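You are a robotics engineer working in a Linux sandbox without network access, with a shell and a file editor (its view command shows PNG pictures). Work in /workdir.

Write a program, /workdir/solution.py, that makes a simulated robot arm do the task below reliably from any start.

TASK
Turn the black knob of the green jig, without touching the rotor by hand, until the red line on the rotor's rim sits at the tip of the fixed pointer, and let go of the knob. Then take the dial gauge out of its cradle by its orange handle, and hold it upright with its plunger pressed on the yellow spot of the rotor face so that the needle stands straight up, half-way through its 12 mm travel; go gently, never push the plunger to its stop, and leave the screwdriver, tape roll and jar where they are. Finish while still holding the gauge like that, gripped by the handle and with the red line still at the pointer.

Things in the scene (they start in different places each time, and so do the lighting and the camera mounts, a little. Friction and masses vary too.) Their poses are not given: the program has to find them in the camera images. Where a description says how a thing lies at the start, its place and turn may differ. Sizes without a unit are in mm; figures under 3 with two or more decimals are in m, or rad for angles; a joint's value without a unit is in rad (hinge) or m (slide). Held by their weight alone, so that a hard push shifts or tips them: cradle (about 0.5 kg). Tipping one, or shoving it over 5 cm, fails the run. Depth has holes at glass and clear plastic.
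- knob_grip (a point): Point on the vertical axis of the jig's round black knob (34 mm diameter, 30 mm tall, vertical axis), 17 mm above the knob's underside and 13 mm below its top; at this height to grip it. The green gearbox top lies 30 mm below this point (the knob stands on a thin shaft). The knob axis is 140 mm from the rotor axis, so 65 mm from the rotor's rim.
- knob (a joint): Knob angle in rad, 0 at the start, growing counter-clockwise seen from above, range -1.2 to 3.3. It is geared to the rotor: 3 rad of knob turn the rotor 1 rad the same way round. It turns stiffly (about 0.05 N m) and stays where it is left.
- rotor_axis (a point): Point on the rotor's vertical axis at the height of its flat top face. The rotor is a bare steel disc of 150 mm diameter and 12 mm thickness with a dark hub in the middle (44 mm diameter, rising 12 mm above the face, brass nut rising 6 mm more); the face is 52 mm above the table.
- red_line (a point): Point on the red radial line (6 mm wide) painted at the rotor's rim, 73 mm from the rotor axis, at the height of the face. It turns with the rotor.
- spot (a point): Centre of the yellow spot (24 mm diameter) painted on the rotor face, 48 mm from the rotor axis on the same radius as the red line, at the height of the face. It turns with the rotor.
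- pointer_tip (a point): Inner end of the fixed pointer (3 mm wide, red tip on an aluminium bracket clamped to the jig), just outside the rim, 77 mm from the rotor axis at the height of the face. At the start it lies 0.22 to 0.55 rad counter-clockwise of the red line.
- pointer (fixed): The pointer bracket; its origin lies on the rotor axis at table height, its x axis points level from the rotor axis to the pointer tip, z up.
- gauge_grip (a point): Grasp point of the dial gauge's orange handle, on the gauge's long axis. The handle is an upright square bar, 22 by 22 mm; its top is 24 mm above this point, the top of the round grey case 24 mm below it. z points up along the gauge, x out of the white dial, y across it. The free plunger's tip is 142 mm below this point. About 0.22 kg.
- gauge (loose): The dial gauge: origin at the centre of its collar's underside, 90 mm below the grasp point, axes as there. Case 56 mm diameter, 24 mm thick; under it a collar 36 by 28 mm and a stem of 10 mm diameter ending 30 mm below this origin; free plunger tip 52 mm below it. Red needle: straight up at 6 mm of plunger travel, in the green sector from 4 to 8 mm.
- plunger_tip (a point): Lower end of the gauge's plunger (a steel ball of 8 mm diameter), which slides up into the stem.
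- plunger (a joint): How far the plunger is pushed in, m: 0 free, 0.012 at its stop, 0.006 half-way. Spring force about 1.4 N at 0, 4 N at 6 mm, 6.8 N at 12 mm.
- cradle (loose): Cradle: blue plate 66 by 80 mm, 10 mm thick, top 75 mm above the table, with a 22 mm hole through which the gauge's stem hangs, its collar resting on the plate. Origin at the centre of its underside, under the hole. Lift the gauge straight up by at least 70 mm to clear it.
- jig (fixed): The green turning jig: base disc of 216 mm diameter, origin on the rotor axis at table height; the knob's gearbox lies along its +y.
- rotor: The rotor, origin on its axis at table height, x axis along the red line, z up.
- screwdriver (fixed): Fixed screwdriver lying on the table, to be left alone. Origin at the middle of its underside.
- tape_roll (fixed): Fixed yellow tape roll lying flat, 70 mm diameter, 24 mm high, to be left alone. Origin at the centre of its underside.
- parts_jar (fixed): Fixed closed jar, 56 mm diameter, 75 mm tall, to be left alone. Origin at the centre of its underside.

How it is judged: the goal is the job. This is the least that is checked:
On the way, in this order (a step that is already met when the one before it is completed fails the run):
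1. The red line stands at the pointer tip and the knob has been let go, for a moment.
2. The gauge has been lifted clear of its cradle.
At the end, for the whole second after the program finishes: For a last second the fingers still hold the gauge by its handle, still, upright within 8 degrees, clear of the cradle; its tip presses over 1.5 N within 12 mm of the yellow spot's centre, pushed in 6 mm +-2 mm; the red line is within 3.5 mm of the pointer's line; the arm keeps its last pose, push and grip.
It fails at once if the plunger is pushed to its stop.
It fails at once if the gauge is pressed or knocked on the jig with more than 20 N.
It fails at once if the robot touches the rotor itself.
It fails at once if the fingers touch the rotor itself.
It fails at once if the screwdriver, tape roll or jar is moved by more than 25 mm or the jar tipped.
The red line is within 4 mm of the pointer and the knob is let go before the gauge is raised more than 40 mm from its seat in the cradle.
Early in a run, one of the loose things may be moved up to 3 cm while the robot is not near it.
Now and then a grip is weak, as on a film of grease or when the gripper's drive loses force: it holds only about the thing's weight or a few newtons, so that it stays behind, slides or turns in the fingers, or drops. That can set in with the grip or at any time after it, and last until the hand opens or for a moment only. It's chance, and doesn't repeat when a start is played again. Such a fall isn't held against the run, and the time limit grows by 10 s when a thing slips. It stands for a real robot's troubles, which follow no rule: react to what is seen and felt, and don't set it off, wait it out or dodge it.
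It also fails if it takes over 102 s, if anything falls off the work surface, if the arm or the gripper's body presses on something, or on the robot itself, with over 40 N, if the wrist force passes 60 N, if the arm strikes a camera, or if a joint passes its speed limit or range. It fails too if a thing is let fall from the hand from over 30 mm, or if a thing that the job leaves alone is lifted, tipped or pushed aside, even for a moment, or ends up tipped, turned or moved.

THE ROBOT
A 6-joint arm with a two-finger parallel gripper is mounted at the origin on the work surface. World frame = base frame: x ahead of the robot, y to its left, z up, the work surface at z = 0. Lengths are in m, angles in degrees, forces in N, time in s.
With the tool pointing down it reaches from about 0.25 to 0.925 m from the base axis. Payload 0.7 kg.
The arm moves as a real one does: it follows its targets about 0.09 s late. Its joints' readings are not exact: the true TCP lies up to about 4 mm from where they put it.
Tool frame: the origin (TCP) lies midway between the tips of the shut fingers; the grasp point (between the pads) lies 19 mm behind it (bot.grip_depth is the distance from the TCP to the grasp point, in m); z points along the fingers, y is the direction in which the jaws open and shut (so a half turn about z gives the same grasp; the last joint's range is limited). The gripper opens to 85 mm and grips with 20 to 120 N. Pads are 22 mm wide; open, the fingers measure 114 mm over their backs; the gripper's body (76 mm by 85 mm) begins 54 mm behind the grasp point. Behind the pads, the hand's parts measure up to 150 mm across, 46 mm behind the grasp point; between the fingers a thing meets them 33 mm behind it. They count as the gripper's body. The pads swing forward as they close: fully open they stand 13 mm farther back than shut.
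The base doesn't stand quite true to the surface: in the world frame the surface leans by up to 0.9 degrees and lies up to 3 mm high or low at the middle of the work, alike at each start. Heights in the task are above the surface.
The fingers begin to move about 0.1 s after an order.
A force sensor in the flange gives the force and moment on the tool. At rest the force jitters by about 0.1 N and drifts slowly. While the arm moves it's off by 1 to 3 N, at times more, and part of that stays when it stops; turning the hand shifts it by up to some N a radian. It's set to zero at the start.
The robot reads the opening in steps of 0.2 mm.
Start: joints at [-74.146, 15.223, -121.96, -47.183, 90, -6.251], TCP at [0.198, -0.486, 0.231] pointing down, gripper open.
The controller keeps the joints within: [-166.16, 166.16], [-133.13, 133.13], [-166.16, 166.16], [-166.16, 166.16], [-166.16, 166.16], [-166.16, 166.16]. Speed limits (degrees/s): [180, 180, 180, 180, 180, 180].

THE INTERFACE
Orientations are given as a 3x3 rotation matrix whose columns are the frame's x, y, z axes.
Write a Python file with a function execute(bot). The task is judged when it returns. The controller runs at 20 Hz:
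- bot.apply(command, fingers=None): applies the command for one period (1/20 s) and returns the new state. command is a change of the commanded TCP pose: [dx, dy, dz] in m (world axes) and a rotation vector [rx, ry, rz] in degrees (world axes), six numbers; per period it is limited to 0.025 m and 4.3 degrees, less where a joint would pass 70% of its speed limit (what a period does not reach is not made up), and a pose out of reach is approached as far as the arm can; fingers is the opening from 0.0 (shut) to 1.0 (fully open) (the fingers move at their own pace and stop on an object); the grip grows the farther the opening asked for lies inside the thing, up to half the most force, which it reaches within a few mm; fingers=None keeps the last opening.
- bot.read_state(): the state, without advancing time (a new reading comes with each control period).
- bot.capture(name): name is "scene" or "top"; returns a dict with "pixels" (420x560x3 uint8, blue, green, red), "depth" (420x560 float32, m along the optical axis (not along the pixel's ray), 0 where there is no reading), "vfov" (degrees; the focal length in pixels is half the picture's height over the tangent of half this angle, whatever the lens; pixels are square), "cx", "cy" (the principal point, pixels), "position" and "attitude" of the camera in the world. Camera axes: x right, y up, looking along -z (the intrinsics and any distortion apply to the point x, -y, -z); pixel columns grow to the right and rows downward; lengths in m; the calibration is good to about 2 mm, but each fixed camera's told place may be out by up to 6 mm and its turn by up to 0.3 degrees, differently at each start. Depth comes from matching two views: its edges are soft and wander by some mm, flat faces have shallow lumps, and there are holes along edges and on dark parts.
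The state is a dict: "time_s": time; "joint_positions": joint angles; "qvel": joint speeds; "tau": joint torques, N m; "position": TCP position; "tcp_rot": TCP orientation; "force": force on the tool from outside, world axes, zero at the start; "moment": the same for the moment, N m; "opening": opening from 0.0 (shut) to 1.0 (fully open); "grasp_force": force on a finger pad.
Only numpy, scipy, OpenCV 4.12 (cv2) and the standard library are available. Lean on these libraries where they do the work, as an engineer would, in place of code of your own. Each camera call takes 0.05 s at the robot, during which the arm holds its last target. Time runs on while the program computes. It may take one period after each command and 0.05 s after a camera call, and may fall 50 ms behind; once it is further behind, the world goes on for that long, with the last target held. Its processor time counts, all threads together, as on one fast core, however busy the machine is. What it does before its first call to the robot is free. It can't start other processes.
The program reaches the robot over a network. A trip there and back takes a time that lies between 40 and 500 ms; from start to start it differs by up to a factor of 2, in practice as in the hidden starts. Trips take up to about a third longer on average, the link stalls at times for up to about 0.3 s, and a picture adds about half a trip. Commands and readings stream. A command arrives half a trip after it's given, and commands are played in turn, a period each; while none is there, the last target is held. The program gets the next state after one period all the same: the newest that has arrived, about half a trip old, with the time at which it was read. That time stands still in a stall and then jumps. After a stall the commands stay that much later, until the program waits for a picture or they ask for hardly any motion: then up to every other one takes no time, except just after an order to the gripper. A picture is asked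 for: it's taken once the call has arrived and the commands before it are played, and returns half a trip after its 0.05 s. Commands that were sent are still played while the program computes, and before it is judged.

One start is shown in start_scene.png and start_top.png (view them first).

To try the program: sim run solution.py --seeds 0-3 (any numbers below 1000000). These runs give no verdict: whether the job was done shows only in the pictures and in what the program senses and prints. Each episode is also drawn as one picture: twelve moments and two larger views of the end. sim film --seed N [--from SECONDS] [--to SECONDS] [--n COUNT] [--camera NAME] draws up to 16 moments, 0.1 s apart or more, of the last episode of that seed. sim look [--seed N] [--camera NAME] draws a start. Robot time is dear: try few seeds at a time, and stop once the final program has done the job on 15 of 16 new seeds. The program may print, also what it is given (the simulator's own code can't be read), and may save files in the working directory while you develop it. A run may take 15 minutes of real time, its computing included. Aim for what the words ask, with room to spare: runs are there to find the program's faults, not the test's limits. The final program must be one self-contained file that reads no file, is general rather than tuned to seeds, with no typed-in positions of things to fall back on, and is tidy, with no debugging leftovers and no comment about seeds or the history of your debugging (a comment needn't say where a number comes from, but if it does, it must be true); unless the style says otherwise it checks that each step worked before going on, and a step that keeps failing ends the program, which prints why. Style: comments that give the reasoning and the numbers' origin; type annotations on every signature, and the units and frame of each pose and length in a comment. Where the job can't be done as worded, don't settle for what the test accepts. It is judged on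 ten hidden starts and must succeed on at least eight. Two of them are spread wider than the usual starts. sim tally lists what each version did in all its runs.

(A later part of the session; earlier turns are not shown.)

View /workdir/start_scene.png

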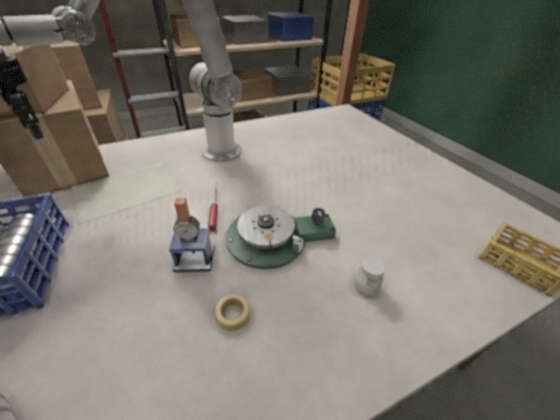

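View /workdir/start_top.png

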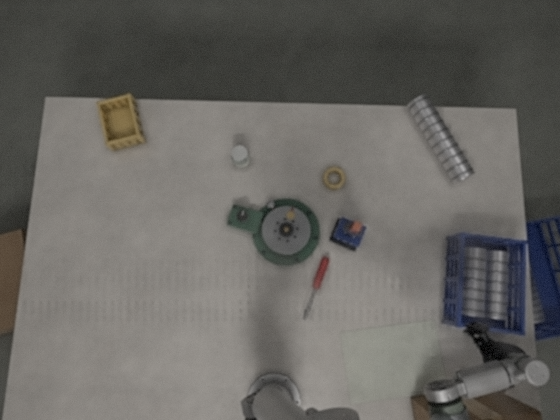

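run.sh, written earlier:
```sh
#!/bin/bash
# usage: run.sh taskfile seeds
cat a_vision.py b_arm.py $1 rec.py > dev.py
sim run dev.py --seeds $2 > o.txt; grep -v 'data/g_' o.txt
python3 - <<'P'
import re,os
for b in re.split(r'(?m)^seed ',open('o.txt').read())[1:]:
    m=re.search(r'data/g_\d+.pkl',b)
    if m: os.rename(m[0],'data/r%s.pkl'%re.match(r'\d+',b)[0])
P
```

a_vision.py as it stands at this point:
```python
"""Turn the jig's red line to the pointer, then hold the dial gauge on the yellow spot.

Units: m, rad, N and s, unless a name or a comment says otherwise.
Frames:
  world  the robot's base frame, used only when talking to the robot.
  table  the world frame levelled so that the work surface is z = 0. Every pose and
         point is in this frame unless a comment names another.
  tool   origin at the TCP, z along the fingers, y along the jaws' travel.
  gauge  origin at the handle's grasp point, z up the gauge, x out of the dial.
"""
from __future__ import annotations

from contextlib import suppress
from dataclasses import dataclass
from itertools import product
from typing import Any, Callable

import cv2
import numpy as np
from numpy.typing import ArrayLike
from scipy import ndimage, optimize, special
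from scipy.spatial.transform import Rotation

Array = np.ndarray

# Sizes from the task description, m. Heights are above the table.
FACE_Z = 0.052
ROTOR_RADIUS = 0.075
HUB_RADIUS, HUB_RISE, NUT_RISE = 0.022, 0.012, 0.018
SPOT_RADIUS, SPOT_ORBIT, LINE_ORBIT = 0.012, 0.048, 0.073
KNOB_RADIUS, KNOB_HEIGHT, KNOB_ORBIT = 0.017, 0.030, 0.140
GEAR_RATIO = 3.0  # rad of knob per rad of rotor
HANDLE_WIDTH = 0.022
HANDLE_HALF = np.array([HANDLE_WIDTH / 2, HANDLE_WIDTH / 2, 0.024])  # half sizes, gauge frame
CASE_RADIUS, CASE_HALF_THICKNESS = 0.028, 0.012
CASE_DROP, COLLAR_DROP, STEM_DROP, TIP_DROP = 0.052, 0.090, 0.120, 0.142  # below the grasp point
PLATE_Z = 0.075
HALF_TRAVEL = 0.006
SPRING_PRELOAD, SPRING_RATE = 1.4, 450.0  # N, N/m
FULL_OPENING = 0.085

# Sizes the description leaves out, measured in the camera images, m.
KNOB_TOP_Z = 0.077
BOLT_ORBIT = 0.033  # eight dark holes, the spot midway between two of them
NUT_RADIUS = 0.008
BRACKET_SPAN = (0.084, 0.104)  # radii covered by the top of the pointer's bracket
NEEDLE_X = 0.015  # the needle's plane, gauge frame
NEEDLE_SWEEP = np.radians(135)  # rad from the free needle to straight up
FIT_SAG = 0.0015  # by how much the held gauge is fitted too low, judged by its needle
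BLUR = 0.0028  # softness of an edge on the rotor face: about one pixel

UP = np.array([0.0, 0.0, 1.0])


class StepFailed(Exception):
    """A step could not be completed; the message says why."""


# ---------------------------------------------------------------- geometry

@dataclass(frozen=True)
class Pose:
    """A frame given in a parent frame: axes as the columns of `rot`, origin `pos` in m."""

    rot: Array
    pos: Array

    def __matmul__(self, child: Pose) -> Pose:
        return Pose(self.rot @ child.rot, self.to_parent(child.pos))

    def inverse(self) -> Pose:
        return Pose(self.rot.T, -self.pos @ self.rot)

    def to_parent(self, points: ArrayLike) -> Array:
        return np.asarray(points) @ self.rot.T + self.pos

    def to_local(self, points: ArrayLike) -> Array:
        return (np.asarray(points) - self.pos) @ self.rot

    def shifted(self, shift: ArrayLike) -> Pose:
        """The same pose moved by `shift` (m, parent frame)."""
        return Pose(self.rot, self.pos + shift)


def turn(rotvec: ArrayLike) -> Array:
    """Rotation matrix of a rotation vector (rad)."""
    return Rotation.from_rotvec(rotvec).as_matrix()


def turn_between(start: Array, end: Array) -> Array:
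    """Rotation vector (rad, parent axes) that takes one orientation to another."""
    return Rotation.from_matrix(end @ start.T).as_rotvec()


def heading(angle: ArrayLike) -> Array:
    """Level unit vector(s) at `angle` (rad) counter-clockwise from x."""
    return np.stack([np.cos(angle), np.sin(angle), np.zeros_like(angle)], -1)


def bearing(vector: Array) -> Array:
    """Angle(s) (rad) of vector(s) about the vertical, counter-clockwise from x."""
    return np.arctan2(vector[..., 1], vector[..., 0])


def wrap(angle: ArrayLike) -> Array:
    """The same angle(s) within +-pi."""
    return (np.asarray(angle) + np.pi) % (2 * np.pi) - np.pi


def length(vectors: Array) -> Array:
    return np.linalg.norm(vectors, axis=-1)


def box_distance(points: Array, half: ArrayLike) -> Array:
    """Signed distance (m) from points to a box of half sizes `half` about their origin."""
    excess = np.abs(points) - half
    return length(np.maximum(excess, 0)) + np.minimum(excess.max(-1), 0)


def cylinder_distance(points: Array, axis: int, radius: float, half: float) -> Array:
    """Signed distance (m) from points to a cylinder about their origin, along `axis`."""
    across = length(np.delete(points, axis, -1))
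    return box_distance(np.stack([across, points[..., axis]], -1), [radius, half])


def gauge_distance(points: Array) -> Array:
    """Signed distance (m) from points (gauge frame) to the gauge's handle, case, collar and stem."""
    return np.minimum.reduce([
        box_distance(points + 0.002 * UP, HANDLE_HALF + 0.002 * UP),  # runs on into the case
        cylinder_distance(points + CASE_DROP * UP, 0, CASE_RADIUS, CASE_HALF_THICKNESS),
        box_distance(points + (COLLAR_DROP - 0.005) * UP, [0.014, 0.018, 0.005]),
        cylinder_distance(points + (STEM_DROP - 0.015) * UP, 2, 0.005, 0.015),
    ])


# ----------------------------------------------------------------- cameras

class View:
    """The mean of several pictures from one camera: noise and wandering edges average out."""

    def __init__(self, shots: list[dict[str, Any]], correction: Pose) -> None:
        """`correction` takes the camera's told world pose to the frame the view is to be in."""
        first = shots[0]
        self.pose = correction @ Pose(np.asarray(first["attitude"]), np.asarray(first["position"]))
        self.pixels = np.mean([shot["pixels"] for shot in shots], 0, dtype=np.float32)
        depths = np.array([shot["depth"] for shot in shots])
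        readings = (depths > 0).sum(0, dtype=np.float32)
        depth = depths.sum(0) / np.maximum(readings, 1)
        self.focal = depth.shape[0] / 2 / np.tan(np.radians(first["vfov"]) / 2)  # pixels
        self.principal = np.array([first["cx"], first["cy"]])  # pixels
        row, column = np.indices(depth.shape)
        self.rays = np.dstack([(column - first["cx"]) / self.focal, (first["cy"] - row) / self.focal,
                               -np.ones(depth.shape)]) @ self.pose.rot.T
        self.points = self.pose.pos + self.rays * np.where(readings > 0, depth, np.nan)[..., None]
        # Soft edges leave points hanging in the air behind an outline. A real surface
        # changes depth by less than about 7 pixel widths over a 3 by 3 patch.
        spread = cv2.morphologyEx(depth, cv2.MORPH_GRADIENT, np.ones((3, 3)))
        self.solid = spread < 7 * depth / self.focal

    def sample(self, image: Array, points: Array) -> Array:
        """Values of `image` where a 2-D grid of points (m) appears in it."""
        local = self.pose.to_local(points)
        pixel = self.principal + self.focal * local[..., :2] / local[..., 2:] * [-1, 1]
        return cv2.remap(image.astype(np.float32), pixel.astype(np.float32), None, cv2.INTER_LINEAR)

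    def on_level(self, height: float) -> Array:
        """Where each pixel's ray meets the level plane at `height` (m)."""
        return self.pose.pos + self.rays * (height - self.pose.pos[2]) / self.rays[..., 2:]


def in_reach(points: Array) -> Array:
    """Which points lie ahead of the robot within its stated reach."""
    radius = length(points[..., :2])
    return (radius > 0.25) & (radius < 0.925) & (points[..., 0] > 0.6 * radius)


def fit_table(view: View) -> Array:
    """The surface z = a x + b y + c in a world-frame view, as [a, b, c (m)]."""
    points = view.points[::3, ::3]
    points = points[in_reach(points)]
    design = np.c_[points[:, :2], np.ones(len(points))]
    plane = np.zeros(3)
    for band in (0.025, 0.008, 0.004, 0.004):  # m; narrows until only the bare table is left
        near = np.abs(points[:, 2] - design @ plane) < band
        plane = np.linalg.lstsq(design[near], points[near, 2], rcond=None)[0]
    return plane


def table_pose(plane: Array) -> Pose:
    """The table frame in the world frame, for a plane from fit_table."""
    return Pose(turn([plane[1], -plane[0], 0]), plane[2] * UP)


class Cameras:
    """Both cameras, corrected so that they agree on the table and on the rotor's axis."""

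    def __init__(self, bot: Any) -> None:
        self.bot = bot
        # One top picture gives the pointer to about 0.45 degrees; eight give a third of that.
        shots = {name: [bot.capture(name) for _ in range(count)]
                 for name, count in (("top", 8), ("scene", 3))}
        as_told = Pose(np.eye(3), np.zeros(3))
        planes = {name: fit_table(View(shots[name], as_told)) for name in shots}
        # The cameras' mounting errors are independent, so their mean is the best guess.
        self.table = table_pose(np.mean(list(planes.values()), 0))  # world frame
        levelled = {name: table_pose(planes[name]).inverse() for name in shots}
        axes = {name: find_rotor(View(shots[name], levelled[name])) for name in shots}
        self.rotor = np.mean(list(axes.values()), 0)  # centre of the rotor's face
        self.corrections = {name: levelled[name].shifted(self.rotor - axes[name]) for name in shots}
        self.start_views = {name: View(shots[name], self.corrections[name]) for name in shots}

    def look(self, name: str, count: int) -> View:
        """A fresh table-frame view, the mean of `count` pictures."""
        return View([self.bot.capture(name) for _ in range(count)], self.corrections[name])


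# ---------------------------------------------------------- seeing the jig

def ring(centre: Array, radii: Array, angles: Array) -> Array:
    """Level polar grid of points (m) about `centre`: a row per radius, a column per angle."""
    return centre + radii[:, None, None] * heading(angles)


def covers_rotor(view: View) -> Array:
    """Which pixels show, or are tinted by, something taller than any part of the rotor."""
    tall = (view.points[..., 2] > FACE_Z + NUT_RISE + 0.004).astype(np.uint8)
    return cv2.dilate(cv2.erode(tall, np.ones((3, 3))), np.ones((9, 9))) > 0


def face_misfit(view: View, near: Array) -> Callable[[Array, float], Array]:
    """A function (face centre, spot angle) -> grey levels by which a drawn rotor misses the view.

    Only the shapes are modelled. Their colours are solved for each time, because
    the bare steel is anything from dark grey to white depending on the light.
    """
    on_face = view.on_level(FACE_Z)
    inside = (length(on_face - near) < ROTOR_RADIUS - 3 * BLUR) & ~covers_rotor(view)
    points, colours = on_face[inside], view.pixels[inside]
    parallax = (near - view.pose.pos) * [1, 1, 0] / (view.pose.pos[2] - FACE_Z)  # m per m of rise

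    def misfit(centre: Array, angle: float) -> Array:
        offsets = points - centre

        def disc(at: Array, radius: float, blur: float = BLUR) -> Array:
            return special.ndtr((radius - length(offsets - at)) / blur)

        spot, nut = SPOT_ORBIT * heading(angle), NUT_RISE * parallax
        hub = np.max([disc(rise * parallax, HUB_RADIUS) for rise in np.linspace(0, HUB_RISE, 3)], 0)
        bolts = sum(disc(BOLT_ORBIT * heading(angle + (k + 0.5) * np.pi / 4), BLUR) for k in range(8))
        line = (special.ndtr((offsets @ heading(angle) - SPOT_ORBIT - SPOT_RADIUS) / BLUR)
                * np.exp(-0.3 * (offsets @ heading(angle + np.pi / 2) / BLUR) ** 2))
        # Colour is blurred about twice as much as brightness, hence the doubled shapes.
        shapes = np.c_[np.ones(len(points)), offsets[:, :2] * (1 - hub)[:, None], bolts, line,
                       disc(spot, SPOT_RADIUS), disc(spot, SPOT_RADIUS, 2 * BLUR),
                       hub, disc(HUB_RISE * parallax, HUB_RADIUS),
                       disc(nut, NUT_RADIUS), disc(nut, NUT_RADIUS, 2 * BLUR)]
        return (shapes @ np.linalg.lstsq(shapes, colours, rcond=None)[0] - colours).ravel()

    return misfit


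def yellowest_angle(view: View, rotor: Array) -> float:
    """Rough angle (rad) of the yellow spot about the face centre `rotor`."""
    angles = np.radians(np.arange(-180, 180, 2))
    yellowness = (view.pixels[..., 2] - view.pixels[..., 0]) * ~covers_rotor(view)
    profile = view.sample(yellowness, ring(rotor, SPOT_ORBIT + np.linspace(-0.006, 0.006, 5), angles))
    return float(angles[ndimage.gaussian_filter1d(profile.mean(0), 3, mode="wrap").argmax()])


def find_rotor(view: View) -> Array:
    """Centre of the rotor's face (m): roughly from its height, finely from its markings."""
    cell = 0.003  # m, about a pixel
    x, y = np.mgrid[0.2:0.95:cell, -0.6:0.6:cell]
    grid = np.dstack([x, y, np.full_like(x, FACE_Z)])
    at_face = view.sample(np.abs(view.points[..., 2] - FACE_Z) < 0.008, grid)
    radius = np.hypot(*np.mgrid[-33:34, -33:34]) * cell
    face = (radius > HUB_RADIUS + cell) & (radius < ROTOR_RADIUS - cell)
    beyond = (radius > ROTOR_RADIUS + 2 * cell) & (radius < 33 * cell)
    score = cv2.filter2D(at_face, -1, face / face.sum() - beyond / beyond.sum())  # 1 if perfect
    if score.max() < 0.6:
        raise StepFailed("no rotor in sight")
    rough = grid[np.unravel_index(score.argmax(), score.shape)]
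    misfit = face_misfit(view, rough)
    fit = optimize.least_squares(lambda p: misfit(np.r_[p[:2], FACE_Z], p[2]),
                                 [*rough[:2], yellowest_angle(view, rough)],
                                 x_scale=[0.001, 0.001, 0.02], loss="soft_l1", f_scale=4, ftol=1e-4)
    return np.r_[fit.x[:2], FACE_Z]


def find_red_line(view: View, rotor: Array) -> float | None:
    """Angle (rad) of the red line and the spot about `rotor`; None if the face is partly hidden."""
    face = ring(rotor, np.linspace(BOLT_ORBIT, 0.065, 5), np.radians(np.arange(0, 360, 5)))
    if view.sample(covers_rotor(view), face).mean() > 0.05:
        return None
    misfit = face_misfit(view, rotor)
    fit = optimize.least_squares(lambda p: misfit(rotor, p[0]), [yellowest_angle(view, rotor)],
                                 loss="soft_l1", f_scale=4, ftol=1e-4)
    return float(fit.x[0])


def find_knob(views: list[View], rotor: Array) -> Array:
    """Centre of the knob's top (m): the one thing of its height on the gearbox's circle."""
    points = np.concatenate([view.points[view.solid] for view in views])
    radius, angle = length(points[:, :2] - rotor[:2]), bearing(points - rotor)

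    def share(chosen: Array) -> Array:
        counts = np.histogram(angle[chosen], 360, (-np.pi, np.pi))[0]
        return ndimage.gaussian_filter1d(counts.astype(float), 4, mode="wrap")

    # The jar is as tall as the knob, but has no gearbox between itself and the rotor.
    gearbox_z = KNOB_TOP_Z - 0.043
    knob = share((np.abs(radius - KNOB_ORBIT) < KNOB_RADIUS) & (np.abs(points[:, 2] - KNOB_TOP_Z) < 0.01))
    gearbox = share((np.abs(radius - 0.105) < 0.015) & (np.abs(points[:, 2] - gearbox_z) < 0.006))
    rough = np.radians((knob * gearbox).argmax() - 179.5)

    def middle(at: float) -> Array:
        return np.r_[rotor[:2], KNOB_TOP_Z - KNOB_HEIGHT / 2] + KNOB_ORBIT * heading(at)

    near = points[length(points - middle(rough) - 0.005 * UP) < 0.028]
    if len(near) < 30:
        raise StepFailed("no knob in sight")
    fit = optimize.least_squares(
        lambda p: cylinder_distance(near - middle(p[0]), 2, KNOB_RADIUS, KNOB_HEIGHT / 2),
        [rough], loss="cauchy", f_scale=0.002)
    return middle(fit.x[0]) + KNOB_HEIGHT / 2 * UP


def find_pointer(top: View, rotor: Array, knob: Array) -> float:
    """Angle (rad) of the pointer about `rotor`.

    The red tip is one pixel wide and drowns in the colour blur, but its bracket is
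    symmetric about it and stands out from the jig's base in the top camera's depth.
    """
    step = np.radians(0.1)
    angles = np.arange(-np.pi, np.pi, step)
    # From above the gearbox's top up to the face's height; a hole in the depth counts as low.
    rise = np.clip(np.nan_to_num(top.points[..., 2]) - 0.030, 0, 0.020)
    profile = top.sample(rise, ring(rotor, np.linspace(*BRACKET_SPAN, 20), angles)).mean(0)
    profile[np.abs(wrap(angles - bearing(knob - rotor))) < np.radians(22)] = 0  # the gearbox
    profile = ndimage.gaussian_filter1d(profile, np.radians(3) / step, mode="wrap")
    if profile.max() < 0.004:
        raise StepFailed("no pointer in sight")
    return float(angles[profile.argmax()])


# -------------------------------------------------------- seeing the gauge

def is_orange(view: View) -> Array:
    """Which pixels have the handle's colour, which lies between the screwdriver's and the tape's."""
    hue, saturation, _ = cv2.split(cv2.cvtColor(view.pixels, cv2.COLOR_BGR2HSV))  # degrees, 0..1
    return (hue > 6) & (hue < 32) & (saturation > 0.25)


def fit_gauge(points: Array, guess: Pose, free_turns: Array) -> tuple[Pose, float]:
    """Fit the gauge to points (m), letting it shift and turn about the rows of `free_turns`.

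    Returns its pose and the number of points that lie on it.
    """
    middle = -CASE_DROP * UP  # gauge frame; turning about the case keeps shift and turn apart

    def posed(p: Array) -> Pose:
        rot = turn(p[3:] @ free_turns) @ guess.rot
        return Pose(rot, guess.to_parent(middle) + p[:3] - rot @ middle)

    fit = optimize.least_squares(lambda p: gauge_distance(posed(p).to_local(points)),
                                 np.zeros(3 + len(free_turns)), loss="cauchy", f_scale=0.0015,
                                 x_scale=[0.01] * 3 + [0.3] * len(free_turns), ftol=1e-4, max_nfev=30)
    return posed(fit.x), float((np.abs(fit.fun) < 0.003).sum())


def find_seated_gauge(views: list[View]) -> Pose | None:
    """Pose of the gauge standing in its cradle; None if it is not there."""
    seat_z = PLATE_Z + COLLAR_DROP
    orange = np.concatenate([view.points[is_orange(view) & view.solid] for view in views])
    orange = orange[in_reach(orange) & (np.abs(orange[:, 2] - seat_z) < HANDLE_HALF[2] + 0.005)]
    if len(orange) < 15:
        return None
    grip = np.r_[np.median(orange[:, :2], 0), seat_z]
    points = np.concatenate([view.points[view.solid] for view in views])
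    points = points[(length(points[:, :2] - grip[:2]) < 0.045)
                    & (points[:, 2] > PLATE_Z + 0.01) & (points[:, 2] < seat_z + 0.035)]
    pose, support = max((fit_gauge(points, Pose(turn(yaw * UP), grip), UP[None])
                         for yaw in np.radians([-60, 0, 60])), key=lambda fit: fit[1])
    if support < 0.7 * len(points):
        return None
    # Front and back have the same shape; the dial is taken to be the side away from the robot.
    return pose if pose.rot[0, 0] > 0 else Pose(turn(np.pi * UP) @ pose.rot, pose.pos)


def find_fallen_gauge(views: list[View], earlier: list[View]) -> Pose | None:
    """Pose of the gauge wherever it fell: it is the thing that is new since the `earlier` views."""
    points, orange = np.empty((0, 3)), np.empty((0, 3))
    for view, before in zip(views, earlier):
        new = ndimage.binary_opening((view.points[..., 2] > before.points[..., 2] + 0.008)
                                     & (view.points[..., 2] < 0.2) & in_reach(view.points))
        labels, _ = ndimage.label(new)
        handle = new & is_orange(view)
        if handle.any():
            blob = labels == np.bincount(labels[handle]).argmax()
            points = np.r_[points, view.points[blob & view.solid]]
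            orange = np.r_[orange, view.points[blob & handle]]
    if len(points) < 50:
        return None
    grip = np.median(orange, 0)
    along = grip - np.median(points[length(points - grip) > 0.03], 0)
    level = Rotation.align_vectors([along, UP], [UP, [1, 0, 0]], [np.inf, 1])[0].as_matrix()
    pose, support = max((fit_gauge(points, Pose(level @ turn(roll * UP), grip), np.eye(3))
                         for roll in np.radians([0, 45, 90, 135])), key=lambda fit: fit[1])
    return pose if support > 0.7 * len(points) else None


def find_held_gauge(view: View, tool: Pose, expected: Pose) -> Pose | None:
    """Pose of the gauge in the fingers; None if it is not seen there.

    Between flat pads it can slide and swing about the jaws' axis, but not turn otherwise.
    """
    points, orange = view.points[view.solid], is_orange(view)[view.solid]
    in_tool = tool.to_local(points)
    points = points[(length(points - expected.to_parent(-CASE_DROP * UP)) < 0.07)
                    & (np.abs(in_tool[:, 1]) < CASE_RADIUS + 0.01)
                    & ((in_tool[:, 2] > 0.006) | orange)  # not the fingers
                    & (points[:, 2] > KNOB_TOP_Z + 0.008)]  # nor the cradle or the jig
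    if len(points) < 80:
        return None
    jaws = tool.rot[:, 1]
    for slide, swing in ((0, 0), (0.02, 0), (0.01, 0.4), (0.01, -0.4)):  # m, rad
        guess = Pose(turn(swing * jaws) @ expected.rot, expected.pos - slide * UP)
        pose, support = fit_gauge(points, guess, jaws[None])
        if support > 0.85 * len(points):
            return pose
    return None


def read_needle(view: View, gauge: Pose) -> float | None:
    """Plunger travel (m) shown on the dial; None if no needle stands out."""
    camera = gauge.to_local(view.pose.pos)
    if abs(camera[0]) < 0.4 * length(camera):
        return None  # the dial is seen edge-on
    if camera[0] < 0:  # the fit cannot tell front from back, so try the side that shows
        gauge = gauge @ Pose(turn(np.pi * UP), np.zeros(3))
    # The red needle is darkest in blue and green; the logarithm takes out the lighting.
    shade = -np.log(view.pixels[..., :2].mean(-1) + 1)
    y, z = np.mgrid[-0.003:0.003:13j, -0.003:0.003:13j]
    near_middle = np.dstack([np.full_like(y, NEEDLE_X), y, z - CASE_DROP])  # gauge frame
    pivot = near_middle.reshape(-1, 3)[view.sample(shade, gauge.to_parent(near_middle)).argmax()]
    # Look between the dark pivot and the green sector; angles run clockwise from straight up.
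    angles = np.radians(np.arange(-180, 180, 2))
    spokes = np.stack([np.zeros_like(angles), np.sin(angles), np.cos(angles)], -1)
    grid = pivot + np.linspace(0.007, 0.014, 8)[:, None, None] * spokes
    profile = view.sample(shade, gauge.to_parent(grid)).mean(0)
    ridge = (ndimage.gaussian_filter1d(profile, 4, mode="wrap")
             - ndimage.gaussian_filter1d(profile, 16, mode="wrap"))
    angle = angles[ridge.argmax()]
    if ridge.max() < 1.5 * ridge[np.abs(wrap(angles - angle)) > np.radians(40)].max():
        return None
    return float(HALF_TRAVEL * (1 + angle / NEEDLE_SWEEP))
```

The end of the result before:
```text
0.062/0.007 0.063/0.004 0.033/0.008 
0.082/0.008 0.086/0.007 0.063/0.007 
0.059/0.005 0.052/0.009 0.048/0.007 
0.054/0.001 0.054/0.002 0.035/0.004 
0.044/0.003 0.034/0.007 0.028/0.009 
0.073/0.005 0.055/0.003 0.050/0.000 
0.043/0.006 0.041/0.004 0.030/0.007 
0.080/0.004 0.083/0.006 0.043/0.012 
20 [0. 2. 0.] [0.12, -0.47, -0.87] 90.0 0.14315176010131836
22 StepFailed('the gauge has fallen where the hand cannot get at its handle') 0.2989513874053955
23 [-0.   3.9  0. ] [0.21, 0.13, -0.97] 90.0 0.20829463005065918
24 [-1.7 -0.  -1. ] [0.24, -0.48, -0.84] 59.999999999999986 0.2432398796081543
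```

```bash
cd /workdir; python3 - <<'E'
s=open('a_vision.py').read()
a='''    if ridge.max() < 1.5 * ridge[np.abs(wrap(angles - angle)) > np.radians(40)].max():
'''
assert a in s
s=s.replace(a,'''    # In the images the needle darkens the dial by 3 to 9 %, anything else by about 1 %.
    if ridge.max() < max(0.02, 2 * ridge[np.abs(wrap(angles - angle)) > np.radians(40)].max()):
''')
open('a_vision.py','w').write(s)
E
cp rec_drop.py rec.py; ./run.sh c_task.py 23,24,26
cat rec0.py > rec.py; cat >> rec.py <<'E'
_tw,_pt=Job.twist_knob,Job.plunger_travel; _n=[0,0]
def tw(s):
    _n[0]+=1; s.line+={1:.2,2:.035}.get(_n[0],0); _tw(s)
def pt(s,*a):
    _n[1]+=1
    if _n[1]==1: raise GripLost('TEST')
    return _pt(s,*a)
Job.twist_knob,Job.plunger_travel=tw,pt
E
./run.sh c_task.py 27
```

```text
seed 23: ran (78.53 s, 0.57 s of it while the program computed)
  peaks (forces smoothed over 0.04 s; joint_speed as a share of its limit): {'wrist_N': 11.88, 'joint_speed': 0.45}
  printed:
      2.8 s  red line 39.0 degrees short of the pointer
     15.1 s  knob felt 4.4 mm from where it was seen
     25.1 s  red line +0.4 mm from the pointer
     33.5 s  the gauge slid 15 mm and swung 1 degrees as it was lifted
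     48.1 s  gauge lifted clear of its cradle
    DROP [0.56523114 0.06663852 0.23593023]
     51.5 s  the gauge is not where the fingers should hold it
     66.6 s  fallen gauge picked up
     73.8 s  travel by height 2.3 mm, by force 2.0 mm, by needle 3.0 mm
     75.3 s  travel by height 5.9 mm, by force 5.2 mm, by needle 5.4 mm
     76.3 s  travel by height 6.1 mm, by force 7.2 mm, by needle 6.3 mm
     77.1 s  travel by height 5.9 mm, by force 7.1 mm, by needle 6.2 mm
     77.1 s  done: tip 0.7 mm from the spot's centre, gauge leaning 0.3 degrees
seed 24: ran (43.08 s, 0.71 s of it while the program computed)
  peaks (forces smoothed over 0.04 s; joint_speed as a share of its limit): {'wrist_N': 21.71, 'joint_speed': 0.41}
  printed:
      2.8 s  red line 38.3 degrees short of the pointer
     15.5 s  knob felt 3.3 mm from where it was seen
     24.0 s  red line -1.1 mm from the pointer
     34.1 s  gauge lifted clear of its cradle
    DROP [ 0.60514538 -0.08991015  0.23271434]
     37.1 s  the gauge is not where the fingers should hold it
    stopped: the gauge has fallen where the hand cannot get at its handle
seed 26: ran (66.03 s, 0.65 s of it while the program computed)
  peaks (forces smoothed over 0.04 s; joint_speed as a share of its limit): {'wrist_N': 24.21, 'joint_speed': 0.44}
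  printed:
      2.8 s  red line 39.9 degrees short of the pointer
     15.4 s  knob felt 1.1 mm from where it was seen
     24.2 s  red line -0.5 mm from the pointer
     34.0 s  gauge lifted clear of its cradle
    DROP [0.6132661  0.07500203 0.23584369]
     38.1 s  the gauge is not where the fingers should hold it
     53.2 s  fallen gauge picked up
     61.1 s  travel by height 1.5 mm, by force 2.9 mm, by needle 1.6 mm
     62.8 s  travel by height 5.1 mm, by force 6.3 mm, by needle 5.5 mm
     63.8 s  travel by height 5.6 mm, by force 7.2 mm, by needle 6.3 mm
     64.6 s  travel by height 6.0 mm, by force 7.3 mm, by needle 6.2 mm
     64.6 s  done: tip 0.9 mm from the spot's centre, gauge leaning 0.5 degrees
seed 23 drawn, picture: /workdir/pics/film_41_23.png
seed 24 drawn, picture: /workdir/pics/film_41_24.png
seed 26 drawn, picture: /workdir/pics/film_41_26.png
3 run
seed 27: ran (83.46 s, 0.35 s of it while the program computed)
  peaks (forces smoothed over 0.04 s; joint_speed as a share of its limit): {'wrist_N': 21.06, 'joint_speed': 0.39}
  printed:
      2.1 s  red line 41.5 degrees short of the pointer
     14.0 s  knob felt 5.6 mm from where it was seen
     19.1 s  the knob slipped: 11.7 degrees to go
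     29.2 s  red line +2.5 mm from the pointer
     40.7 s  red line +0.2 mm from the pointer
     49.7 s  gauge lifted clear of its cradle
     55.9 s  TEST
     73.6 s  gauge lifted clear of its cradle
     80.0 s  travel by height 1.5 mm, by force 4.4 mm, by needle 2.8 mm
     81.4 s  travel by height 5.3 mm, by force 7.9 mm, by needle 6.3 mm
     82.1 s  travel by height 5.7 mm, by force 7.6 mm, by needle 6.3 mm
     82.1 s  done: tip 0.3 mm from the spot's centre, gauge leaning 0.0 degrees
seed 27 drawn, picture: /workdir/pics/film_42_27.png
1 run
```

```bash
cd /workdir; cat a_vision.py b_arm.py c_task.py > solution.py; sed -n '/^# -* arm/,$p' solution.py; awk 'length>108' solution.py; python3 - <<'E'
import ast,re
s=open('solution.py').read(); t=ast.parse(s)
for n in ast.walk(t):
    if isinstance(n,ast.FunctionDef):
        if n.returns is None or any(a.annotation is None and a.arg!='self' for a in n.args.args): print('unannotated',n.name)
        if len(re.findall(r'\b'+n.name+r'\b',s))<2: print('unused',n.name)
for n in set(re.findall(r'\b[A-Z][A-Z_]{2,}\b',s)):
    if len(re.findall(r'\b'+n+r'\b',s))<2: print('unused',n)
E
```

```text
# --------------------------------------------------------------------- arm

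PERIOD = 0.05
TRAVEL_SPEED = 0.4  # m/s at the peak; the controller clips at 0.5
TURN_SPEED = np.radians(70)  # rad/s at the peak; the controller clips at 86 degrees/s
FIRM_GRIP = 0.010  # m by which the opening is ordered inside a thing for the full grip force
TRAVEL_Z = 0.24  # m; TCP height that clears the tallest thing, the seated gauge, by 50 mm


def pointing_down(yaw: float) -> Array:
    """Tool orientation with the fingers down and the tool's x at `yaw` (rad)."""
    return np.column_stack([heading(yaw), heading(yaw - np.pi / 2), -UP])


def hand_distance(points: Array, gap: float) -> Array:
    """Distance (m) from points (tool frame) to boxes around the hand, opened to `gap` (m)."""
    mirrored = np.c_[points[:, 0], np.abs(points[:, 1]), points[:, 2]]
    return np.minimum.reduce([
        box_distance(mirrored - [0, gap / 2 + 0.007, -0.025], [0.012, 0.008, 0.025]),  # fingers
        box_distance(points - [0, 0, -0.09], [0.02, 0.07, 0.04]),  # their linkage
        box_distance(points - [0, 0, -0.17], [0.038, 0.043, 0.097]),  # body
    ])


def smooth_shares(duration: float) -> Array:
    """Share of a path done after each period: `duration` (s) at full speed, plus gentle ramps."""
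    cruise = int(duration / PERIOD) + 1
    rates = np.convolve(np.ones(cruise), np.hanning(min(cruise, 8) + 4)[1:-1])
    return np.cumsum(rates) / rates.sum()


class Arm:
    """Streams table-frame TCP targets to the robot and keeps its newest readings."""

    def __init__(self, bot: Any, table: Pose) -> None:
        self.bot = bot
        self.table = table  # world frame
        self.state = bot.apply(np.zeros(6))
        self.target = self.tool  # the commanded pose, the sum of all commands so far
        self.gap_target = FULL_OPENING  # m

    @property
    def tool(self) -> Pose:
        """The measured tool pose."""
        return self.table.inverse() @ Pose(np.asarray(self.state["tcp_rot"]),
                                           np.asarray(self.state["position"]))

    @property
    def force(self) -> Array:
        """Force on the tool (N, table axes)."""
        return np.asarray(self.state["force"]) @ self.table.rot

    @property
    def gap(self) -> float:
        """Measured opening of the fingers (m)."""
        return self.state["opening"] * FULL_OPENING

    @property
    def time(self) -> float:
        return self.state["time_s"]

    def step(self, target: Pose) -> None:
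        """Spend one period moving the commanded pose to `target`."""
        shift = self.table.rot @ (target.pos - self.target.pos)
        spin = self.table.rot @ turn_between(self.target.rot, target.rot)
        self.state = self.bot.apply(np.r_[shift, np.degrees(spin)], self.gap_target / FULL_OPENING)
        self.target = target

    def hold(self, duration: float) -> Array:
        """Stand still for `duration` (s) of the readings' own clock; returns the mean force (N)."""
        end, forces = self.time + duration - PERIOD / 2, []
        while self.time < end:
            self.step(self.target)
            forces.append(self.force)
        return np.mean(forces, 0)

    def settle(self) -> None:
        """Wait until the readings, which come late, show the arm at rest at its target."""
        deadline = self.time + 1.5
        while self.time < deadline:
            self.step(self.target)
            if length(self.tool.pos - self.target.pos) < 0.001 and np.abs(self.state["qvel"]).max() < 0.8:
                return
        if length(self.tool.pos - self.target.pos) > 0.01:
            raise StepFailed("the arm does not reach its target")

    def move(self, goal: Pose, speed: float = TRAVEL_SPEED, force_limit: float = np.inf) -> bool:
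        """Go to `goal`, starting and stopping smoothly; `speed` is the peak (m/s).

        The path swings about the base, so it never cuts through the unreachable middle.
        If the force changes by over `force_limit` (N), backs off to the start and returns False.
        """
        start, rest_force = self.target, self.force
        swing = wrap(bearing(goal.pos) - bearing(start.pos)) * UP
        unswung = Pose(turn(-swing), np.zeros(3)) @ goal
        shift, spin = unswung.pos - start.pos, turn_between(start.rot, unswung.rot)
        arc = length(swing) * max(length(start.pos[:2]), length(goal.pos[:2]))
        duration = max(np.hypot(length(shift), arc) / speed, length(spin + swing) / TURN_SPEED)
        for share in smooth_shares(duration):
            self.step(Pose(turn(share * swing), np.zeros(3))
                      @ Pose(turn(share * spin) @ start.rot, start.pos + share * shift))
            if length(self.force - rest_force) > force_limit:
                self.move(start)
                return False
        return True

    def travel(self, goal: Pose) -> None:
        """Rise, then cross to the place above `goal` at a height that clears everything."""
        if self.target.pos[2] < TRAVEL_Z - 0.015:
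            self.move(Pose(self.target.rot, np.r_[self.target.pos[:2], TRAVEL_Z]))
        self.move(Pose(goal.rot, np.r_[goal.pos[:2], TRAVEL_Z]))

    def open(self, gap: float) -> None:
        """Open the fingers to `gap` (m) and wait until they are there."""
        self.gap_target = gap
        deadline = self.time + 3.0
        while self.gap < gap - 0.004:
            if self.time > deadline:
                raise StepFailed("the fingers do not open")
            self.step(self.target)

    def holds(self, width: float) -> bool:
        """Whether the fingers, ordered shut, are kept apart by something `width` (m) wide."""
        return self.gap_target < width and abs(self.gap - width) < 0.004

    def grip(self, width: float) -> bool:
        """Close on a thing `width` (m) wide, slowly over the last 8 mm; returns whether it is held."""
        while self.gap_target > width - FIRM_GRIP:
            self.gap_target -= (0.08 if self.gap_target > width + 0.008 else 0.035) * PERIOD
            self.step(self.target)
        deadline = self.time + 1.5
        while not self.holds(width) and self.time < deadline:
            self.step(self.target)
        self.hold(0.3)  # the grip builds up, or the fingers pass on through empty air
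        return self.holds(width)

    def rename_position(self, position: Array) -> None:
        """Shift the arm's idea of the table frame so that its present target is at `position`."""
        self.table = self.table @ Pose(np.eye(3), self.target.pos - position)
        self.target = Pose(self.target.rot, position)


# ----------------------------------------------------------------- the job

APPROACH_GAP = 0.058  # m; 12 mm to spare beside the knob, and the fingers' backs miss the rotor
NARROW_GAP = 0.044  # m; 11 mm to spare beside the handle where the gauge lies among other things
KNOB_GRIP_DEPTH = 0.022  # m of TCP below the knob's top: the fingertips stay above the rotor's face
HANDLE_GRIP_DEPTH = 0.015  # m of TCP below the grasp point: the fingertips miss the case by 9 mm
LINE_TOLERANCE = 0.0013 / LINE_ORBIT  # rad; leaves 2.2 of the 3.5 mm allowed for measuring error
CARRY_Z = PLATE_Z + 0.033  # m; height of the free tip in transit, clear even if the gauge slides
BUMP_FORCE = 12.0  # N; well over the sensor's error on a straight move
WEAK_GRIP = 35.0  # N on a pad; a sound grip reads about 60
TRIES = 4


class GripLost(Exception):
    """The gauge has to be gripped afresh; the message says why."""


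def plan_side_grip(gauge: Pose, views: list[View]) -> Pose:
    """Tool pose on the handle of the fallen `gauge` that keeps the hand off everything else.

    Where it can, the hand leans towards the handle's end, so that it still points somewhat
    down once the gauge has been turned upright.
    """
    points = np.concatenate([view.points[view.solid] for view in views])
    points = points[(length(points - gauge.pos) < 0.3) & (points[:, 2] > 0.008)]
    others = points[gauge_distance(gauge.to_local(points)) > 0.006]
    jaws = gauge.rot[:, np.abs(gauge.rot[2, :2]).argmin()]  # across the handle, as level as can be
    if jaws @ np.cross(gauge.pos, UP) < 0:  # of the two like grips, the one in the wrist's mid-range
        jaws = -jaws
    beneath = np.cross(jaws, gauge.rot[:, 2])
    beneath *= -np.sign(beneath[2])
    # Fingers that point outwards fold the wrist down and in; near the base, joint 4 runs out.
    outward_limit = np.interp(length(gauge.pos[:2]), [0.35, 0.6], [0.1, 0.52])
    for slant, along, full_depth in product(np.radians([60, 70, 50, 80, 90, 25]),  # from the gauge's axis
                                            (0.0, 0.008, 0.014), (0.01, 0.002)):  # m, best first
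        fingers = np.sin(slant) * beneath - np.cos(slant) * gauge.rot[:, 2]
        if fingers[2] > -0.75 or fingers @ heading(bearing(gauge.pos)) > outward_limit:
            continue
        middle = gauge.to_parent(along * UP)
        depth = min(full_depth, (middle[2] - 0.011) / -fingers[2])  # the pads' corners miss the table
        grip = Pose(np.column_stack([np.cross(jaws, fingers), jaws, fingers]), middle + depth * fingers)
        if all((hand_distance(grip.shifted(rise * UP).to_local(others), NARROW_GAP) < 0.004).sum() < 3
               for rise in np.arange(0, 0.08, 0.01)):
            return grip
    raise StepFailed("the gauge has fallen where the hand cannot get at its handle")


class Job:
    """The steps of the task, and what they have learnt about the scene."""

    def __init__(self, bot: Any) -> None:
        self.cameras = Cameras(bot)
        top, scene = self.cameras.start_views["top"], self.cameras.start_views["scene"]
        self.rotor = self.cameras.rotor
        self.knob = find_knob([top, scene], self.rotor)
        self.pointer = find_pointer(top, self.rotor, self.knob)  # rad
        self.line = find_red_line(top, self.rotor)  # rad
        if self.line is None:
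            raise StepFailed("the rotor's face is hidden")
        # The slanting scene camera misreads the line by a steady amount, up to 3 degrees.
        slanting = find_red_line(scene, self.rotor)
        self.line_bias = {"top": 0.0, "scene": 0.0 if slanting is None else slanting - self.line}  # rad
        self.scene_camera = scene.pose.pos
        self.arm = Arm(bot, self.cameras.table)
        self.aside = self.arm.target  # where it starts, the arm hides nothing from either camera
        self.in_hand = Pose(np.eye(3), np.zeros(3))  # the gauge in the tool frame, once gripped

    def report(self, message: str) -> None:
        print(f"{self.arm.time:5.1f} s  {message}")

    def reach(self, goal: Pose, run_in: float, gap: float = APPROACH_GAP) -> bool:
        """Bring the hand, opened to `gap` (m), to `goal`; False if it bumps in the last `run_in` (m)."""
        arm = self.arm
        arm.gap_target = gap
        arm.travel(goal)
        arm.move(goal.shifted(run_in * UP))
        arm.settle()
        arrived = arm.move(goal, 0.05, BUMP_FORCE)
        arm.settle()
        return arrived

    # Step 1: the knob.

    def feel_for_knob(self) -> float:
        """Close until a finger touches; returns the knob's offset (m) from the target along the jaws."""
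        arm = self.arm
        rest_force, jaws = arm.hold(0.15), arm.target.rot[:, 1]
        deadline, last_time, push = arm.time + 4.0, -np.inf, 0.0
        while abs(push) < 3.0 and arm.gap > 2 * KNOB_RADIUS and arm.time < deadline:
            # The touch is felt some 0.25 s late and the arm is about 10 N/mm stiff, so
            # close slowly, and not at all while the link stalls.
            if arm.time > last_time:
                arm.gap_target = max(arm.gap_target - 0.011 * PERIOD, 2 * KNOB_RADIUS - 0.002)
            last_time = arm.time
            arm.step(arm.target)
            push = (arm.force - rest_force) @ jaws
        arm.gap_target = APPROACH_GAP
        flex = (arm.tool.pos - arm.target.pos) @ jaws
        return float(flex + np.sign(push) * max(arm.gap / 2 - KNOB_RADIUS, 0))

    def knob_grip(self) -> Pose:
        """Tool pose on the knob from which the turn still needed straddles the wrist's mid-range."""
        yaw = bearing(self.knob) - GEAR_RATIO * self.line_error() / 2
        return Pose(pointing_down(yaw), self.knob - KNOB_GRIP_DEPTH * UP)

    def reach_knob(self, grip: Pose) -> None:
        if not self.reach(grip, KNOB_GRIP_DEPTH + 0.01):
            raise StepFailed("the hand met something on its way down to the knob")

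    def centre_on_knob(self) -> None:
        """Find the knob's axis by touch, in two directions at right angles.

        Cameras and joints together are out by several mm, which a stiff arm would turn
        into tens of N on a fixed shaft. The shift found corrects all later moves too.
        """
        arm, grip = self.arm, self.knob_grip()
        across = Pose(turn(np.pi / 2 * UP) @ grip.rot, grip.pos)
        self.reach_knob(across)
        for jaws in (across.rot[:, 1], grip.rot[:, 1]):
            shift = self.feel_for_knob() * jaws
            arm.move(Pose(grip.rot, arm.target.pos + shift), 0.03)
            arm.settle()
        self.report(f"knob felt {1000 * length(arm.target.pos - grip.pos):.1f} mm from where it was seen")
        arm.rename_position(grip.pos)

    def line_error(self) -> float:
        """How far (rad) the rotor has yet to turn counter-clockwise."""
        return float(wrap(self.pointer - self.line))

    def see_line(self, camera: str) -> bool:
        """Update the red line's angle from a camera; returns whether it could be seen."""
        line = find_red_line(self.cameras.look(camera, 3), self.rotor)
        if line is not None:
            self.line = line - self.line_bias[camera]
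        return line is not None

    def twist_knob(self) -> None:
        """Grip the knob, turn it by what the red line lacks, and let go."""
        arm, angle = self.arm, GEAR_RATIO * self.line_error()
        if not arm.grip(2 * KNOB_RADIUS):
            raise StepFailed("the fingers closed without meeting the knob")
        start = arm.target.rot
        for share in smooth_shares(abs(angle) / np.radians(55)):
            # Turning shifts the force reading by up to 15 N, so relieve the shaft by
            # following the arm's flex instead, beyond its ordinary 0.5 mm of tracking error.
            flex = (arm.tool.pos - arm.target.pos) * [1, 1, 0]
            flex *= 1 - 0.0005 / max(length(flex), 0.0005)
            arm.step(Pose(turn(share * angle * UP) @ start, arm.target.pos + 0.1 * flex))
        arm.settle()
        arm.open(APPROACH_GAP)

    def align_red_line(self) -> None:
        """Turn the red line to the pointer; ends with the arm aside and the result checked."""
        self.report(f"red line {np.degrees(self.line_error()):.1f} degrees short of the pointer")
        self.centre_on_knob()
        for attempt in range(TRIES):
            if self.arm.target.pos[2] > KNOB_TOP_Z:
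                self.reach_knob(self.knob_grip())
            self.twist_knob()
            # The arm hides the rotor from above, but the scene camera shows a slipped grip.
            if attempt < 2 and self.see_line("scene") and abs(self.line_error()) > 3 * LINE_TOLERANCE:
                self.report(f"the knob slipped: {np.degrees(self.line_error()):.1f} degrees to go")
                self.arm.move(self.knob_grip())
                self.arm.settle()
                continue
            self.arm.travel(self.aside)
            if not self.see_line("top"):
                raise StepFailed("the rotor's face is hidden")
            self.report(f"red line {1000 * LINE_ORBIT * self.line_error():+.1f} mm from the pointer")
            if abs(self.line_error()) < LINE_TOLERANCE:
                return
        raise StepFailed("the red line does not come to the pointer")

    # Step 2: taking the gauge.

    def look_at_held_gauge(self, count: int) -> tuple[Pose, View]:
        """Measure the held gauge's pose from `count` pictures and update its place in the hand."""
        self.arm.settle()
        view = self.cameras.look("scene", count)
        self.arm.hold(0.1)  # fresh readings
        gauge = find_held_gauge(view, self.arm.target, self.arm.target @ self.in_hand)
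        if gauge is None or not self.arm.holds(HANDLE_WIDTH):
            raise GripLost("the gauge is not where the fingers should hold it")
        self.in_hand = self.arm.target.inverse() @ gauge
        return gauge, view

    def tool_for(self, rot: Array, tip: Array) -> Pose:
        """Tool pose that gives the held gauge the orientation `rot` and its free tip the place `tip`."""
        return Pose(rot, tip + TIP_DROP * rot[:, 2]) @ self.in_hand.inverse()

    def grip_handle(self, grip: Pose, gauge: Pose, gap: float) -> None:
        """Come down to the tool pose `grip`, opened to `gap` (m), and close on the handle of `gauge`."""
        if not self.reach(grip, HANDLE_GRIP_DEPTH + HANDLE_HALF[2] + 0.01, gap):
            raise GripLost("the hand met something on its way down to the handle")
        self.in_hand = grip.inverse() @ gauge
        if not self.arm.grip(HANDLE_WIDTH):
            raise GripLost("the fingers did not close squarely on the handle")

    def take_from_cradle(self, seat: Pose) -> Array:
        """Grip the handle by its sides, which leaves the dial in view, and lift the gauge clear.

        Returns the orientation to measure in: upright, the dial facing the scene camera.
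        """
        arm = self.arm
        grip = Pose(pointing_down(bearing(seat.rot[:, 0])), seat.pos - HANDLE_GRIP_DEPTH * UP)
        self.grip_handle(grip, seat, APPROACH_GAP)
        # Check once while the stem is still in its hole, where a bad grip costs nothing.
        for lift in (0.025, CARRY_Z + TIP_DROP - seat.pos[2]):
            if not arm.move(grip.shifted(lift * UP), 0.1, BUMP_FORCE):
                raise GripLost("the gauge caught on its cradle")
            gauge, _ = self.look_at_held_gauge(1)
            lag, swing = seat.pos[2] + lift - gauge.pos[2], length(turn_between(seat.rot, gauge.rot))
            if lag > 0.006 or swing > np.radians(5):
                raise GripLost(f"the gauge slid {1000 * lag:.0f} mm and swung "
                               f"{np.degrees(swing):.0f} degrees as it was lifted")
            if arm.state["grasp_force"] < WEAK_GRIP:
                raise GripLost(f"the grip has sagged to {arm.state['grasp_force']:.0f} N")
        self.report("gauge lifted clear of its cradle")
        return turn(bearing(self.scene_camera - self.rotor) * UP)

    def put_back(self, seat: Pose) -> None:
        """Lower the held gauge into its cradle again, where it had the pose `seat`."""
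        arm = self.arm
        seated_tip = seat.to_parent(-TIP_DROP * UP)
        tip = (arm.target @ self.in_hand).to_parent(-TIP_DROP * UP)
        if tip[2] > PLATE_Z or length((tip - seated_tip)[:2]) > 0.05:  # out of its hole
            arm.move(arm.target.shifted(max(CARRY_Z - tip[2], 0) * UP), 0.1)
            arm.move(self.tool_for(seat.rot, np.r_[seated_tip[:2], CARRY_Z]), 0.25)
            with suppress(GripLost):  # unseen but still felt, its last known place will do
                self.look_at_held_gauge(1)
            if not arm.holds(HANDLE_WIDTH):
                return
            arm.move(self.tool_for(seat.rot, np.r_[seated_tip[:2], PLATE_Z + 0.005]), 0.1)
        if not arm.move(self.tool_for(seat.rot, seated_tip + 0.002 * UP), 0.04, BUMP_FORCE):
            raise StepFailed("the gauge does not go back into its cradle")
        arm.settle()

    def unwind_wrist(self) -> None:
        """Rise and put the wrist in mid-range, from where the short way to any grip is in range."""
        place = self.arm.target.pos
        self.arm.travel(Pose(pointing_down(bearing(place)), place))

    def pick_up(self, fallen: Pose, views: list[View]) -> Array:
        """Pick the fallen gauge up by its handle.

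        Returns the orientation to measure in: upright, with the hand out to the left, where
        it is not in the scene camera's way.
        """
        self.grip_handle(plan_side_grip(fallen, views), fallen, NARROW_GAP)
        self.arm.move(self.arm.target.shifted(0.05 * UP), 0.08)
        self.unwind_wrist()
        if not self.arm.holds(HANDLE_WIDTH):
            raise GripLost("the fallen gauge did not come along")
        self.report("fallen gauge picked up")
        hand_side = bearing(-self.in_hand.rot[2])  # rad, gauge frame
        # At 110 degrees from the rotor's bearing the hand is square to the arm. For a nearly
        # level hand that is the wrist's singularity, so such a hand is carried farther out.
        left = np.radians(np.interp(-self.in_hand.rot[2, 2], [0.2, 0.5], [75, 110]))
        return turn((bearing(self.rotor) + left - hand_side) * UP)

    def lay_down(self, fallen: Pose) -> None:
        """Lay the held gauge down again in the pose `fallen` it was picked up from."""
        self.unwind_wrist()
        release = fallen.shifted(0.005 * UP) @ self.in_hand.inverse()
        if not self.reach(release, 0.05, self.arm.gap_target):
            raise StepFailed("the gauge cannot be laid down again")

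    # Step 3: measuring.

    def plunger_travel(self, view: View, gauge: Pose, push: float) -> float:
        """Plunger travel (m), given the upward `push` (N) on the gauge.

        The needle is by far the finest measure. The gauge's height and the spring's force,
        good to about 0.6 and 1.2 mm, guard against misreading it and stand in if it is hidden.
        """
        by_height = FACE_Z - gauge.to_parent(-TIP_DROP * UP)[2] - FIT_SAG
        by_force = (push - SPRING_PRELOAD) / SPRING_RATE
        rough = 0.7 * max(by_height, 0) + 0.3 * max(by_force, 0)
        needle = read_needle(view, gauge)
        self.report(f"travel by height {1000 * by_height:.1f} mm, by force {1000 * by_force:.1f} mm, by needle "
                    + ("unread" if needle is None else f"{1000 * needle:.1f} mm"))
        return needle if needle is not None and abs(needle - rough) < 0.0025 else rough

    def press_on_spot(self, upright: Array) -> None:
        """Lower the gauge, oriented as `upright`, on the spot to half travel, looking after each step.

        Forces are felt too late to stop on, so no step is long enough to reach the plunger's stop.
        """
        arm = self.arm
        spot = self.rotor + SPOT_ORBIT * heading(self.line)
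        arm.move(self.tool_for(upright, np.r_[spot[:2], CARRY_Z]), 0.25)
        first_hold = self.in_hand.inverse().pos  # the TCP, gauge frame
        free_force, good_looks = arm.force, 0
        for _ in range(14):
            gauge, view = self.look_at_held_gauge(2)
            force, tip = arm.hold(0.2), gauge.to_parent(-TIP_DROP * UP)
            height, miss = tip[2] - FACE_Z, length((tip - spot)[:2])
            lean = np.arccos(min(gauge.rot[2, 2], 1.0))

            # A small slip is simply allowed for; 20 mm leaves only half the pads on the handle.
            slide = (self.in_hand.inverse().pos - first_hold)[2]
            if slide > 0.02:
                raise GripLost("the gauge is sliding out of the fingers")
            if abs(slide) > 0.004:
                self.report(f"the gauge hangs {1000 * slide:+.0f} mm lower in the fingers than at first")

            if height > 0.002:  # in the air: aim afresh and come down
                free_force, good_looks = force, 0
                next_height, speed = (0.012, 0.08) if height > 0.02 else (-0.004, 0.02)
                arm.move(self.tool_for(upright, spot + next_height * UP), speed, BUMP_FORCE)
            elif miss > SPOT_RADIUS / 2 or lean > np.radians(4):  # lift off rather than drag the rotor
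                arm.move(arm.target.shifted((0.01 - height) * UP), 0.04)
            else:
                lack = HALF_TRAVEL - self.plunger_travel(view, gauge, (force - free_force)[2])
                good_looks = good_looks + 1 if abs(lack) < 0.0005 * (1 + good_looks) else 0
                if good_looks == 2:  # right, and steady from one look to the next
                    self.report(f"done: tip {1000 * miss:.1f} mm from the spot's centre, "
                                f"gauge leaning {np.degrees(lean):.1f} degrees")
                    return
                if not good_looks:
                    arm.move(arm.target.shifted(-min(lack, 0.004) * UP), 0.01)
        raise GripLost("the needle does not settle at half travel")

    def hold_gauge_on_spot(self) -> None:
        """Take the gauge and press it on the spot, gripping it afresh whenever the grip fails."""
        before_fall = list(self.cameras.start_views.values())
        for _ in range(TRIES):
            # Looked for only now, since the cradle may have been moved after the start.
            views = [self.cameras.look(name, 2) for name in self.cameras.start_views]
            seat = find_seated_gauge(views)
            fallen = None if seat else find_fallen_gauge(views, before_fall)
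            if seat:
                before_fall = views
            elif not fallen:
                raise StepFailed("no gauge in sight")
            try:
                self.press_on_spot(self.take_from_cradle(seat) if seat else self.pick_up(fallen, views))
                return
            except GripLost as trouble:
                self.report(str(trouble))
            if self.arm.holds(HANDLE_WIDTH):
                if seat:
                    self.put_back(seat)
                else:
                    self.lay_down(fallen)
            self.arm.open(APPROACH_GAP if seat else NARROW_GAP)
            self.arm.travel(self.aside)
            # A falling gauge can knock the rotor round.
            if self.see_line("top") and abs(self.line_error()) > 1.5 * LINE_TOLERANCE:
                self.align_red_line()
        raise StepFailed("the grip on the gauge keeps failing")


def execute(bot: Any) -> None:
    """Do the job; if a step keeps failing, stop and say why."""
    cv2.setNumThreads(1)  # every thread's processor time counts against the clock
    try:
        job = Job(bot)
        job.align_red_line()
        job.hold_gauge_on_spot()
    except StepFailed as failure:
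        print(f"stopped: {failure}")
        self.report(f"travel by height {1000 * by_height:.1f} mm, by force {1000 * by_force:.1f} mm, by needle "
unused execute
unused __matmul__
unused MORPH_GRADIENT
unused INTER_LINEAR
```

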